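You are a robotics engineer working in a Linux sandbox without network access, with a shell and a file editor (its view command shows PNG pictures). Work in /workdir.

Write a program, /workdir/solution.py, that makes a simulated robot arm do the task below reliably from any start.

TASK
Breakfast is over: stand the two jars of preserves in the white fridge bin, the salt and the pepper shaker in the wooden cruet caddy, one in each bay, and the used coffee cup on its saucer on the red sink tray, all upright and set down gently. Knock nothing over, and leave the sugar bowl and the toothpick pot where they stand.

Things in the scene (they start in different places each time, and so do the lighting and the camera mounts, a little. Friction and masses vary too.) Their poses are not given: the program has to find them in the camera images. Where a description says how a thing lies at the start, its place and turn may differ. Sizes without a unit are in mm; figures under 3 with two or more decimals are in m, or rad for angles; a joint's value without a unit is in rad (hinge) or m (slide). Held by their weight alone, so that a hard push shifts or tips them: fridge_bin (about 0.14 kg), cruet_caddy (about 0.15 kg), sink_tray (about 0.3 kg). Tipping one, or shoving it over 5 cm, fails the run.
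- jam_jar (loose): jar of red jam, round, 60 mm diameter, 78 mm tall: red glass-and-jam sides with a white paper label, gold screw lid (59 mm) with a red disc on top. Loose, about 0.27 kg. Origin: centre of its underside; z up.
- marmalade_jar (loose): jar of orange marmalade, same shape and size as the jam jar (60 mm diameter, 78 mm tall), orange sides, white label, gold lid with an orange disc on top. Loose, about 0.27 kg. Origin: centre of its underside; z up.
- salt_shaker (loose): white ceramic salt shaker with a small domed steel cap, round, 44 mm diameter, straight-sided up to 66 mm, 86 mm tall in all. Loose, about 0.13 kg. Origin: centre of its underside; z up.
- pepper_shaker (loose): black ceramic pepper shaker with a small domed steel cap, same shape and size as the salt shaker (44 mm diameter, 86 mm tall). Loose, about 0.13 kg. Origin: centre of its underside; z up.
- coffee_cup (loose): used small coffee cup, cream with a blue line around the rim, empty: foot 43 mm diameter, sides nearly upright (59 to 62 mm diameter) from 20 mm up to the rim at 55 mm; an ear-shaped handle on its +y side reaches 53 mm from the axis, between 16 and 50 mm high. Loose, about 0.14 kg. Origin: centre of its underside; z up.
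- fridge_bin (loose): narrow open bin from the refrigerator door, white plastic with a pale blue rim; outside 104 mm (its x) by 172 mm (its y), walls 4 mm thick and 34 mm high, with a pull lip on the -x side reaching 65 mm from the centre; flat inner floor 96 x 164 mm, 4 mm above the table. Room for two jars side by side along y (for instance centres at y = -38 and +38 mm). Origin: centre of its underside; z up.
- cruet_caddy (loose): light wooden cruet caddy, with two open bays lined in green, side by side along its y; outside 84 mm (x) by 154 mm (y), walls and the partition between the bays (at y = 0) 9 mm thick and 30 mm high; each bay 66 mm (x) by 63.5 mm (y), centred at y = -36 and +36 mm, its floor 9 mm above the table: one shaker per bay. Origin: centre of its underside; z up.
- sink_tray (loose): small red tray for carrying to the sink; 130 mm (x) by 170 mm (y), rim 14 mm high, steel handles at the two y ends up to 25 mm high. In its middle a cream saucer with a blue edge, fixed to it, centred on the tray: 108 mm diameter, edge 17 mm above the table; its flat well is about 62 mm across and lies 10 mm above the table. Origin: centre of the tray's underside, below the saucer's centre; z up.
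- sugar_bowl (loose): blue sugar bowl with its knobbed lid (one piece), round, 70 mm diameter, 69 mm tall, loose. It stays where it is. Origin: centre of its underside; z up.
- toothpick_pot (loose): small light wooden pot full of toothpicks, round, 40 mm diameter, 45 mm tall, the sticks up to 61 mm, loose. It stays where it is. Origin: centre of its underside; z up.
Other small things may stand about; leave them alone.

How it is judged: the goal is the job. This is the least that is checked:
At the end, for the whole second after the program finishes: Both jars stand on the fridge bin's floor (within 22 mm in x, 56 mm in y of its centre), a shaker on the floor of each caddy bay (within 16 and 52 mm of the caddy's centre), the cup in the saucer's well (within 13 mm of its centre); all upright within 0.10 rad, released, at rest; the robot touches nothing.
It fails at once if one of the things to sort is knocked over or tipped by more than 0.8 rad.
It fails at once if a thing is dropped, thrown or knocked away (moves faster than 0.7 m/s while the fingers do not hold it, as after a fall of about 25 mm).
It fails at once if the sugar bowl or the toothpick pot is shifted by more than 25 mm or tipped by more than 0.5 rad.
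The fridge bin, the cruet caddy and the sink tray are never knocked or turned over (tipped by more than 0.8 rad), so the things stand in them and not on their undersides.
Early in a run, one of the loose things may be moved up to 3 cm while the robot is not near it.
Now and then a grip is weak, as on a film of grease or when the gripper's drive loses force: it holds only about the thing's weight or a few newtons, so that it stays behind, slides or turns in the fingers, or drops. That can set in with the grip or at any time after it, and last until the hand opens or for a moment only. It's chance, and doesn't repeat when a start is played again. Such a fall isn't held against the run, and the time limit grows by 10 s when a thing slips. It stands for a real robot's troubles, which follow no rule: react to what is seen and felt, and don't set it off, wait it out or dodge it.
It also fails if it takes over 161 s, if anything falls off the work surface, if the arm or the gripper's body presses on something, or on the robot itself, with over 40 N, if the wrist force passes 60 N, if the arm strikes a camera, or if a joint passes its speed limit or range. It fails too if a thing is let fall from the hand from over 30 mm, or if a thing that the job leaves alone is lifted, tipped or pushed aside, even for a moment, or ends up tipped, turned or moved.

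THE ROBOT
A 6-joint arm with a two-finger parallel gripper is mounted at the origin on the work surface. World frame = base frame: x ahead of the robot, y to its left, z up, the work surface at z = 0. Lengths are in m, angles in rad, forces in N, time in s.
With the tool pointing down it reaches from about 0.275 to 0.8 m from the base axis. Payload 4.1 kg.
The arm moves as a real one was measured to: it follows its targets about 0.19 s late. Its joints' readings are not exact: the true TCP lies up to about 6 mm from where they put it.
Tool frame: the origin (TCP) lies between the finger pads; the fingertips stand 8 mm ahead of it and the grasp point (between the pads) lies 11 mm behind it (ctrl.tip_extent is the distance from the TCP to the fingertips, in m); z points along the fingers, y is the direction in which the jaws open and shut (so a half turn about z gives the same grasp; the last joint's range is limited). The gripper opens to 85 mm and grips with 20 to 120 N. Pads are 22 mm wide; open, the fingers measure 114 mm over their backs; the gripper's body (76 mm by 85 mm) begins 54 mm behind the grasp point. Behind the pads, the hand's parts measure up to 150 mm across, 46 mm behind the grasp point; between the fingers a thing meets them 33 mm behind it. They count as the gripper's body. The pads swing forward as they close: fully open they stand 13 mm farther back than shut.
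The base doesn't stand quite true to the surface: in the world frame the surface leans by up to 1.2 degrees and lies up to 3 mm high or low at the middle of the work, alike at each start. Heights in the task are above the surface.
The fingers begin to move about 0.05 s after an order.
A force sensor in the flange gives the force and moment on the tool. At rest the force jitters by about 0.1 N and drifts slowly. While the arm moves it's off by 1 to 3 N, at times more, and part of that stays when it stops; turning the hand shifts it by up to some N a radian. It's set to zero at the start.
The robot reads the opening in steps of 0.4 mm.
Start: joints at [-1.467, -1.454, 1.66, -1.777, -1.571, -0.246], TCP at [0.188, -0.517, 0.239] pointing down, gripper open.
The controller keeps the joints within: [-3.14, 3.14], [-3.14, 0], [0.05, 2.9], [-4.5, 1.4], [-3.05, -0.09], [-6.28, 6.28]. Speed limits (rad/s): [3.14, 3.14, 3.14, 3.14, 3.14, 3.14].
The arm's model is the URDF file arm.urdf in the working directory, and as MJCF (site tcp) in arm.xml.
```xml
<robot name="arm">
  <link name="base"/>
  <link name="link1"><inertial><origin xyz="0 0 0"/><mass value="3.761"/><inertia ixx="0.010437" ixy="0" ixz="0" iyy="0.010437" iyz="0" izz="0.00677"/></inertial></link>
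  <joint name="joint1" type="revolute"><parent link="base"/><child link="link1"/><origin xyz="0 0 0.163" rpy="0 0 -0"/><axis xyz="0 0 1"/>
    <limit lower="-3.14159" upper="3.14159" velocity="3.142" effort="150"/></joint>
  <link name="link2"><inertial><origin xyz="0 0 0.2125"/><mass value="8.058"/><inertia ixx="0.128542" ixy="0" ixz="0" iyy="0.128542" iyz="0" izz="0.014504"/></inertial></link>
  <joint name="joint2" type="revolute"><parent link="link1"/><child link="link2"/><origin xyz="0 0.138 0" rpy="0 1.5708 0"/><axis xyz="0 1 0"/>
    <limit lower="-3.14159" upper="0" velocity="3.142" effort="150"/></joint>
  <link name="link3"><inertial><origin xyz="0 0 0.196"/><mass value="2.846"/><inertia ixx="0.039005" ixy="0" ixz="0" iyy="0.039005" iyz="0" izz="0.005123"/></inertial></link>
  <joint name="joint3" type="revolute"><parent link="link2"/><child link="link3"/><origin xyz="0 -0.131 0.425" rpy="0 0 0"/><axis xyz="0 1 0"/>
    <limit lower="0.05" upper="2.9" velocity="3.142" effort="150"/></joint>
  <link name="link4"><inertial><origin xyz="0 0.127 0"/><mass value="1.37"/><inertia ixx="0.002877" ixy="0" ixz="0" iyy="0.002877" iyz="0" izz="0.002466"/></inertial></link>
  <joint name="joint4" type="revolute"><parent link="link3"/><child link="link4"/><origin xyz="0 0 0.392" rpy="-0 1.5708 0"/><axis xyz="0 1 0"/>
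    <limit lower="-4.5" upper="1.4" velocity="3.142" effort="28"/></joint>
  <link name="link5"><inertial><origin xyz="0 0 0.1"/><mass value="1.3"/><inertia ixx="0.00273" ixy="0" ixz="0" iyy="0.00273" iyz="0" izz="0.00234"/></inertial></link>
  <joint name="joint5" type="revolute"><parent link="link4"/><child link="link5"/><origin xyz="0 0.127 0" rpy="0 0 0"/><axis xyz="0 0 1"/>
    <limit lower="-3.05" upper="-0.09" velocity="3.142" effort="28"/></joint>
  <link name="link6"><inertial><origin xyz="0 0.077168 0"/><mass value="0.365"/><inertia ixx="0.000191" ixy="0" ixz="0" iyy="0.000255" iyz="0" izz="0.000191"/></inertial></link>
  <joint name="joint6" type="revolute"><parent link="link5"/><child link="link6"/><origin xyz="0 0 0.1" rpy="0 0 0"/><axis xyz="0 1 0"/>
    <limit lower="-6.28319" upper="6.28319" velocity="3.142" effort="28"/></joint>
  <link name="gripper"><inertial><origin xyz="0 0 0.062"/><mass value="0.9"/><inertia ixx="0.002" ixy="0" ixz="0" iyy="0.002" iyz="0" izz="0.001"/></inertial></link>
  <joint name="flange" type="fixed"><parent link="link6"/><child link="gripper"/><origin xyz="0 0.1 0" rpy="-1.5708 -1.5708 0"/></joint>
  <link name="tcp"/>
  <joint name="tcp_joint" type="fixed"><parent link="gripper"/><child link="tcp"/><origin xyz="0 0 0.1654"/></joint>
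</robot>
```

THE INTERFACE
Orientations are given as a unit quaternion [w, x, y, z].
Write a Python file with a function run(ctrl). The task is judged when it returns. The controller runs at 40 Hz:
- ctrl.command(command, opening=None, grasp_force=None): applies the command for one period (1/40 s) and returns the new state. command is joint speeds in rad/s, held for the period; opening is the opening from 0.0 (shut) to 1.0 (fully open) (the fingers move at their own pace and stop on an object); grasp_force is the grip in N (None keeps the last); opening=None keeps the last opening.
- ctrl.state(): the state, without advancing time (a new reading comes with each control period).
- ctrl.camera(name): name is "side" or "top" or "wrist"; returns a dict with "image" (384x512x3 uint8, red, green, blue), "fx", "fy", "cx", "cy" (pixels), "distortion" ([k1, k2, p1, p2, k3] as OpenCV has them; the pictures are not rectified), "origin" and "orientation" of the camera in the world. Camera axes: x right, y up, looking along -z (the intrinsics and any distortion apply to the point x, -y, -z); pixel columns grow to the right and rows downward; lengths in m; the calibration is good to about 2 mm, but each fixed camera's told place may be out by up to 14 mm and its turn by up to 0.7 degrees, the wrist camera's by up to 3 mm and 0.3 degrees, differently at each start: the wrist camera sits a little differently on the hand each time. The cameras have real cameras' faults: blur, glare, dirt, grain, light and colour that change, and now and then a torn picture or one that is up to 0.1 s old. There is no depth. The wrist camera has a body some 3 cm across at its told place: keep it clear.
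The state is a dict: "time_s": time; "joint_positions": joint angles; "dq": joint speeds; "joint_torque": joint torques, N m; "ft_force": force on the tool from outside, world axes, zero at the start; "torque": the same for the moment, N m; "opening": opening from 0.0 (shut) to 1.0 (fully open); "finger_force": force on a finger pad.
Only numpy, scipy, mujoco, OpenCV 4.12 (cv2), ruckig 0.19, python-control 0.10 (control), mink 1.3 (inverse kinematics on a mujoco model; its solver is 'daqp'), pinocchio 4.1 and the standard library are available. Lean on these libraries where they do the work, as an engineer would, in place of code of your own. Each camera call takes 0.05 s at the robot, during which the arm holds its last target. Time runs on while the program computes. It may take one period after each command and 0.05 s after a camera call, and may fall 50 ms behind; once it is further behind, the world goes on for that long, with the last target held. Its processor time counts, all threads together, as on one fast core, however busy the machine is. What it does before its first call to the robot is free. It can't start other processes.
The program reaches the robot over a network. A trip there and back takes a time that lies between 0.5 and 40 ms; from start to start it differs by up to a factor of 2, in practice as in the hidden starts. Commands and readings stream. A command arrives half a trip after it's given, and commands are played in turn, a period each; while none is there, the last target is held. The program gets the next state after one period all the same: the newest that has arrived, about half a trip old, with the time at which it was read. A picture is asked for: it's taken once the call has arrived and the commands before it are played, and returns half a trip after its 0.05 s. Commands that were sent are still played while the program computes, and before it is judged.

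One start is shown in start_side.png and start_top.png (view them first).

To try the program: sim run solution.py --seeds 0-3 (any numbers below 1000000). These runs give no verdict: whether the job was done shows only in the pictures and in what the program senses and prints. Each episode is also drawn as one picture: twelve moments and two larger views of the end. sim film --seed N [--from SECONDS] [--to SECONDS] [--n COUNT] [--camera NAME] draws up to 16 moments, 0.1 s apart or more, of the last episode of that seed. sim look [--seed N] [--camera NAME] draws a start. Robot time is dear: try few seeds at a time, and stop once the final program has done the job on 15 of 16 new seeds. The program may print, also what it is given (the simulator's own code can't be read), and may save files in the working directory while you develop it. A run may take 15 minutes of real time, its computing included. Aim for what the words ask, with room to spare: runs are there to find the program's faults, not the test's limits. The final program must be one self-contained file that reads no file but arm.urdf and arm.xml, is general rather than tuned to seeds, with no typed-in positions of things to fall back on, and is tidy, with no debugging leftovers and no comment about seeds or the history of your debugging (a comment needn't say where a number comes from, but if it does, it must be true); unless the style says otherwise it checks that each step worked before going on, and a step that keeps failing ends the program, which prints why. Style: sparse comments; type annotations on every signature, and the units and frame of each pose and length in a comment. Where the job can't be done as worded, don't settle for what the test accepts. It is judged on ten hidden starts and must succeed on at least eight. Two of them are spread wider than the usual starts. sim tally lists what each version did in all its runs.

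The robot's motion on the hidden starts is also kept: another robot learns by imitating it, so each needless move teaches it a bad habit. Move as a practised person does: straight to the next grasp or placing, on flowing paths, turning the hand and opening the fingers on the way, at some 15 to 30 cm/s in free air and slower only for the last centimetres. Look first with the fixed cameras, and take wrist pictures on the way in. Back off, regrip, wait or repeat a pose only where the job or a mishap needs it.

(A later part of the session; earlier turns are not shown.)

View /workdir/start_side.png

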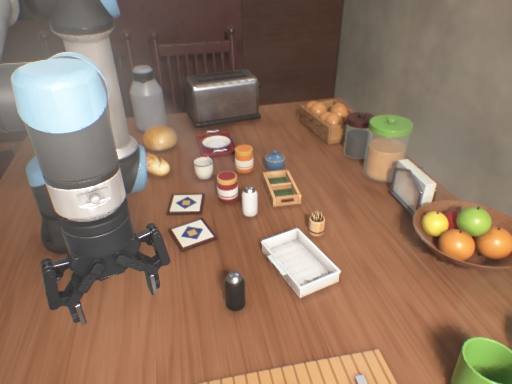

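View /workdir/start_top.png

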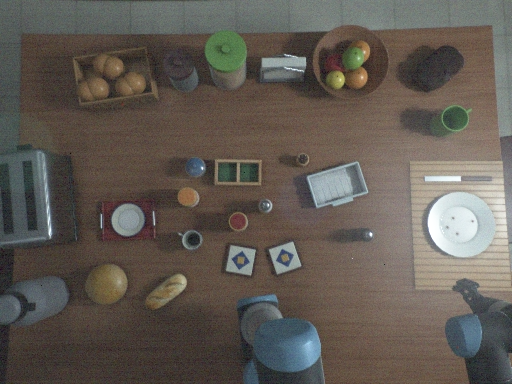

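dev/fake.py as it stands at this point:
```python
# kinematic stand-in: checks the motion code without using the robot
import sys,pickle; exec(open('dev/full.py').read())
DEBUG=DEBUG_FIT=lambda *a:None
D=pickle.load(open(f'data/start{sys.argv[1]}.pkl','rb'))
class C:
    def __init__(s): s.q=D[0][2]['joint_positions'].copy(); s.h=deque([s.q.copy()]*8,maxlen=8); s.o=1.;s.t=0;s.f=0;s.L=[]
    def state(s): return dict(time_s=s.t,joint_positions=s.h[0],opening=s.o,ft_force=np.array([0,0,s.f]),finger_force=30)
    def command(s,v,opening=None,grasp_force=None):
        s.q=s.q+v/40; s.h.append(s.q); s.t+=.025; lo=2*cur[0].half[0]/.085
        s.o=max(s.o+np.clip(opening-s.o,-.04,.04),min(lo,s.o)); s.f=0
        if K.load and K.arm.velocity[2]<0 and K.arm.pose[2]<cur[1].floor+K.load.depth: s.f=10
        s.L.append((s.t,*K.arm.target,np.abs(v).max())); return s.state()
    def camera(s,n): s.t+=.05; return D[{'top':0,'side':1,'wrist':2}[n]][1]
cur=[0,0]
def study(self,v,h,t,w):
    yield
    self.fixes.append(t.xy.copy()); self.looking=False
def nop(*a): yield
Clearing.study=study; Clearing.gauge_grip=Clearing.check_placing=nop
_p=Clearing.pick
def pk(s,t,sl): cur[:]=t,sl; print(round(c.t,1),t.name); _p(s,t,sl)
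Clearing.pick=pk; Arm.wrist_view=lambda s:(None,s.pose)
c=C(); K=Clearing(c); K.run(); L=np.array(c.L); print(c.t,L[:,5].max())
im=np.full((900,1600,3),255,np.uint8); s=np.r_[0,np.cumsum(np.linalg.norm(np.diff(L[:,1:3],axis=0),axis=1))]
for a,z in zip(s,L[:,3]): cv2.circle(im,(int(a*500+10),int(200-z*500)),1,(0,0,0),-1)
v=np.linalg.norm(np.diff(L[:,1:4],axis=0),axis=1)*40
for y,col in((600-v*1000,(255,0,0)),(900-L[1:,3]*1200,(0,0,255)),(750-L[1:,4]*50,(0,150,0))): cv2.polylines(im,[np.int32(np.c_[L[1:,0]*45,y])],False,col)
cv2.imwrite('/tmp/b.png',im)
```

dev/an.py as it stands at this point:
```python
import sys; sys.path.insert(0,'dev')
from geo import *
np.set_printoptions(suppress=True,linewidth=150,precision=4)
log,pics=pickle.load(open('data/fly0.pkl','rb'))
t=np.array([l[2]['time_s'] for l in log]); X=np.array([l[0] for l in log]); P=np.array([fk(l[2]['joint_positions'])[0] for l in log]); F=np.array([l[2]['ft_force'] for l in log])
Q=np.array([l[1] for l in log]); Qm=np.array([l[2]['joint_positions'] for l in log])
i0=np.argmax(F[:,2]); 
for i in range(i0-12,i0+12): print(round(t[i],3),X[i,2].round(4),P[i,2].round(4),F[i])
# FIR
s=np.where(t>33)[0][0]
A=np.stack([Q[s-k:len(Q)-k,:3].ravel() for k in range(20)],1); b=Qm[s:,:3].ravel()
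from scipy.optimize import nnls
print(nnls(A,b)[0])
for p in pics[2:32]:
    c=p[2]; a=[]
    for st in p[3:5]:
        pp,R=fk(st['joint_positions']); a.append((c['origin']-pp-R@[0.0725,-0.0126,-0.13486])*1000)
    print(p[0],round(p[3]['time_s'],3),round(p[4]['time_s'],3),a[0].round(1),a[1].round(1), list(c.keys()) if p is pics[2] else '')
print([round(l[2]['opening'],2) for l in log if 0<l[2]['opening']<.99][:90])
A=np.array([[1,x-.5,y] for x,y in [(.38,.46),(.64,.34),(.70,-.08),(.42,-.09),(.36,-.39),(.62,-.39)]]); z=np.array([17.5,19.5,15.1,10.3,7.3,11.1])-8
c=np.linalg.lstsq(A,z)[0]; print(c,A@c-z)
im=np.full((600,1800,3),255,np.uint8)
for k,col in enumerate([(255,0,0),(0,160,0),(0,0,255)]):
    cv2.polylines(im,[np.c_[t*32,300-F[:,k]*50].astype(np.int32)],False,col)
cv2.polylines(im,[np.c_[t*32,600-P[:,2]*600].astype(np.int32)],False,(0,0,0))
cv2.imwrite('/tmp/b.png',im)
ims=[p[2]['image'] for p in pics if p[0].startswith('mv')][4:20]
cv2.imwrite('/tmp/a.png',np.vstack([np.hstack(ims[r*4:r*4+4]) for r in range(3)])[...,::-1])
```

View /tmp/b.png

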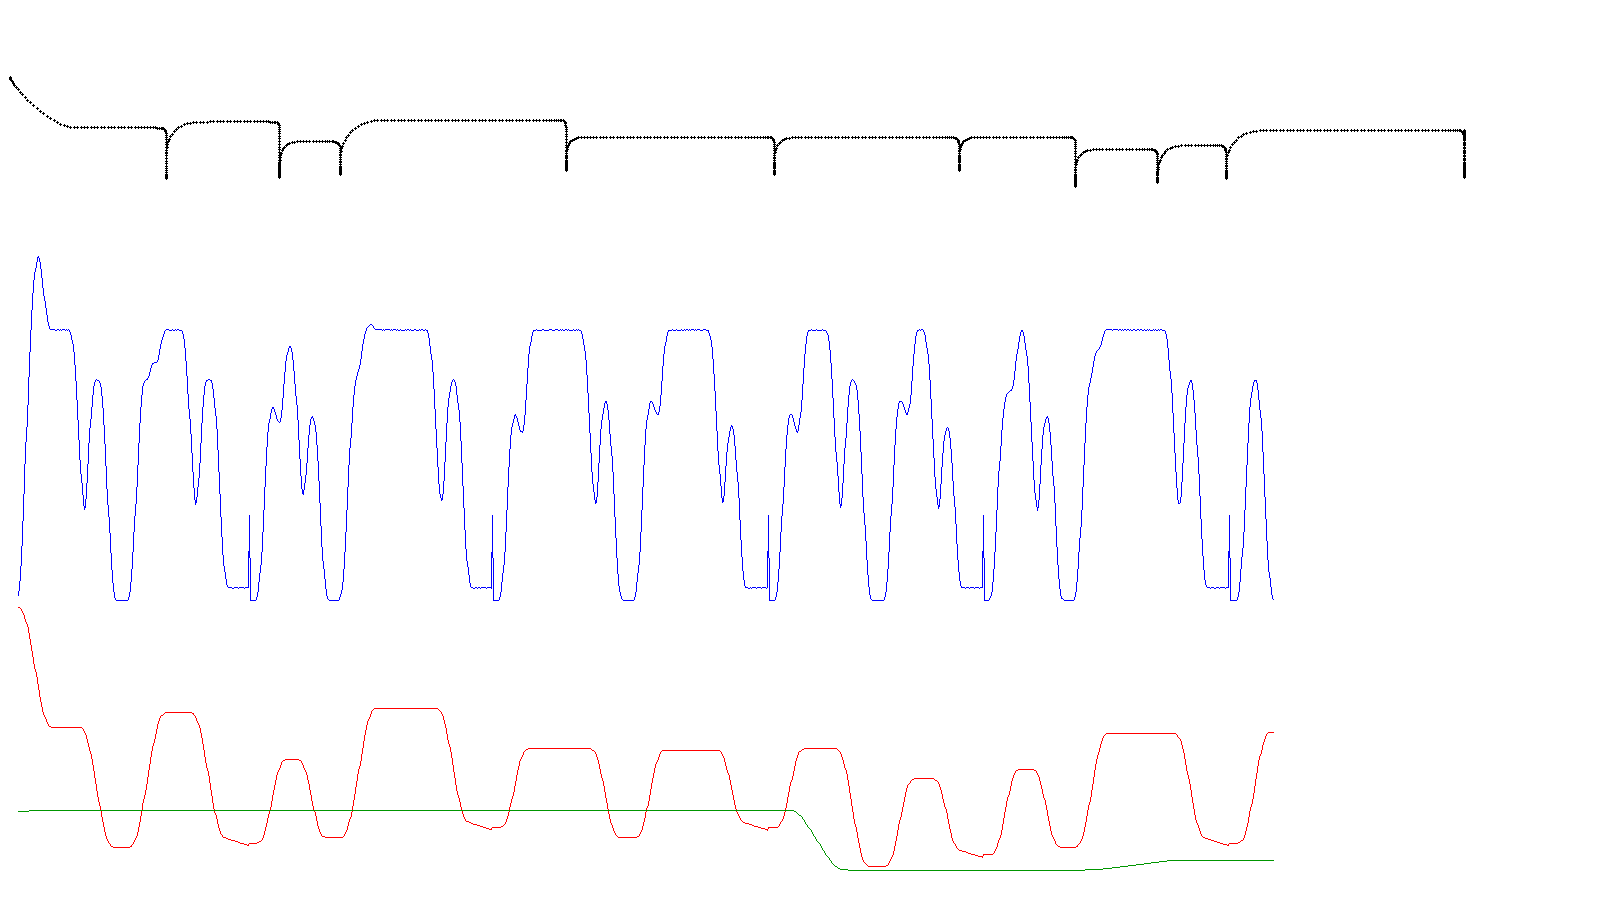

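```bash
cd /workdir; cat > dev/show.py <<'E'
import sys,pickle; exec(open('dev/full.py').read())
np.set_printoptions(suppress=True,linewidth=170,precision=1)
L=pickle.load(open(f'data/run_{sys.argv[1]}.pkl','rb')); T=make_things()
ev=[(t,-1,f'== {n} {x}') for t,n,x in L['ev']]
for t,i,n,p0,b,(p,s,v),x in L['fits']:
    ev.append((t,i,f'   pic{i} {n[:8]:8} {p[:2]*1000} yaw {p[2]:.2f} d={(p-p0)[:2]*1000} base {b*1000:.0f} s={s:.2f} vis={v:.2f} '+('' if x is None else f'slide {x*1000:.1f}' if np.isscalar(x) else f'off slot {(p[:2]-x)*1000}')))
for t,i,s in sorted(ev,key=lambda e:e[0]): print(f'{t:5.1f}',s)
ims=[]
for i,(t,n,c,st) in enumerate(L['pics']):
    if n!='wrist' or i==0: continue
    im=c['image'].copy(); v=View(c)
    for _,j,nm,p0,b,(p,s,vis),x in L['fits']:
        if j==i:
            th=replace(T[nm],pose=p,base=b); g=Grid(np.zeros(3),1.,np.zeros(2))
            for o in v.outlines(th,g)[::1 if not th.is_round else 1]:
                o=o[:,0]; uv=cv2.projectPoints((np.c_[o,np.zeros(len(o))]-v.origin)@v.axes,np.zeros(3),np.zeros(3),v.lens,v.distortion)[0]
                if np.abs(uv).max()<3000: cv2.polylines(im,[np.int32(uv)],True,(0,255,0) if s>.25 else (255,0,255),1)
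    cv2.putText(im,f'{i} t={t:.1f}',(5,25),0,.8,(0,0,255),2); ims.append(cv2.resize(im,(400,300),interpolation=cv2.INTER_AREA))
a=int(sys.argv[2]) if len(sys.argv)>2 else 0; ims=ims[a:a+30]
ims+=[ims[0]*0]*(-len(ims)%5)
cv2.imwrite('/tmp/a.png',np.vstack([np.hstack(ims[r:r+5]) for r in range(0,len(ims),5)])[...,::-1])
S=L['steps']; t=np.array([s[0]['time_s'] for s in S]); im=np.full((900,1900,3),255,np.uint8); k=1880/t[-1]
X=np.array([s[3] for s in S]); v=np.r_[0,np.linalg.norm(np.diff(X[:,:3],axis=0),axis=1)/np.diff(t)]
for y,col in ((200-np.array([s[0]['ft_force'][2] for s in S])*8,(0,0,255)),(450-np.array([s[0]['finger_force'] for s in S])*4,(255,0,0)),(450-np.array([s[0]['opening'] for s in S])*200,(0,150,0)),(890-X[:,2]*900,(0,0,0)),(700-v*700,(200,0,200))): cv2.polylines(im,[np.int32(np.c_[t*k,y])],False,col)
for s in range(0,int(t[-1]),2): cv2.putText(im,str(s),(int(s*k),15),0,.4,(0,0,0))
cv2.imwrite('/tmp/b.png',im)
E
time sim run dev/run.py --seeds 0-1
```

```text
seed 0: ran (33.67 s, 0.49 s of it while the program computed)
  peaks (forces smoothed over 0.04 s; joint_speed as a share of its limit): {'wrist_N': 17.1, 'joint_speed': 0.37}
  printed:
    [0.0] fri(584,-214) 62+69 sin(493,225) 63+58 cru(687,130) 61+42 sug(585,14) 69+71 cof(475,61) 70+64 pep(459,-293) 62+69 sal(359,344) 71+48 jam(347,-242) 52+66 mar(357,237) 58+54 too(687,-237) 42+40
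    [31.5] marmalade_jar: not seen standing in its place
    [32.4] Stopped: lost.
    log 6045
seed 1: ran (3.91 s, 0.32 s of it while the program computed)
  peaks (forces smoothed over 0.04 s; joint_speed as a share of its limit): {'wrist_N': 1.18, 'joint_speed': 0.19}
  printed:
    [0.0] sin(600,390) 73+55 fri(555,36) 70+52 cru(589,-342) 65+44 cof(413,-11) 75+62 sal(356,-250) 66+66 sug(626,188) 71+52 jam(453,369) 51+52 pep(355,-333) 51+51 mar(481,218) 51+48 too(338,46) 21+28
    [2.6] pepper_shaker: no clear sight of the pepper_shaker
    [2.6] Stopped: lost.
    log 37555
seed 0 drawn, picture: /workdir/pics/film_23_0.png
seed 1 drawn, picture: /workdir/pics/film_23_1.png
2 run

real	1m44.583s
user	0m0.043s
sys	0m0.015s
```

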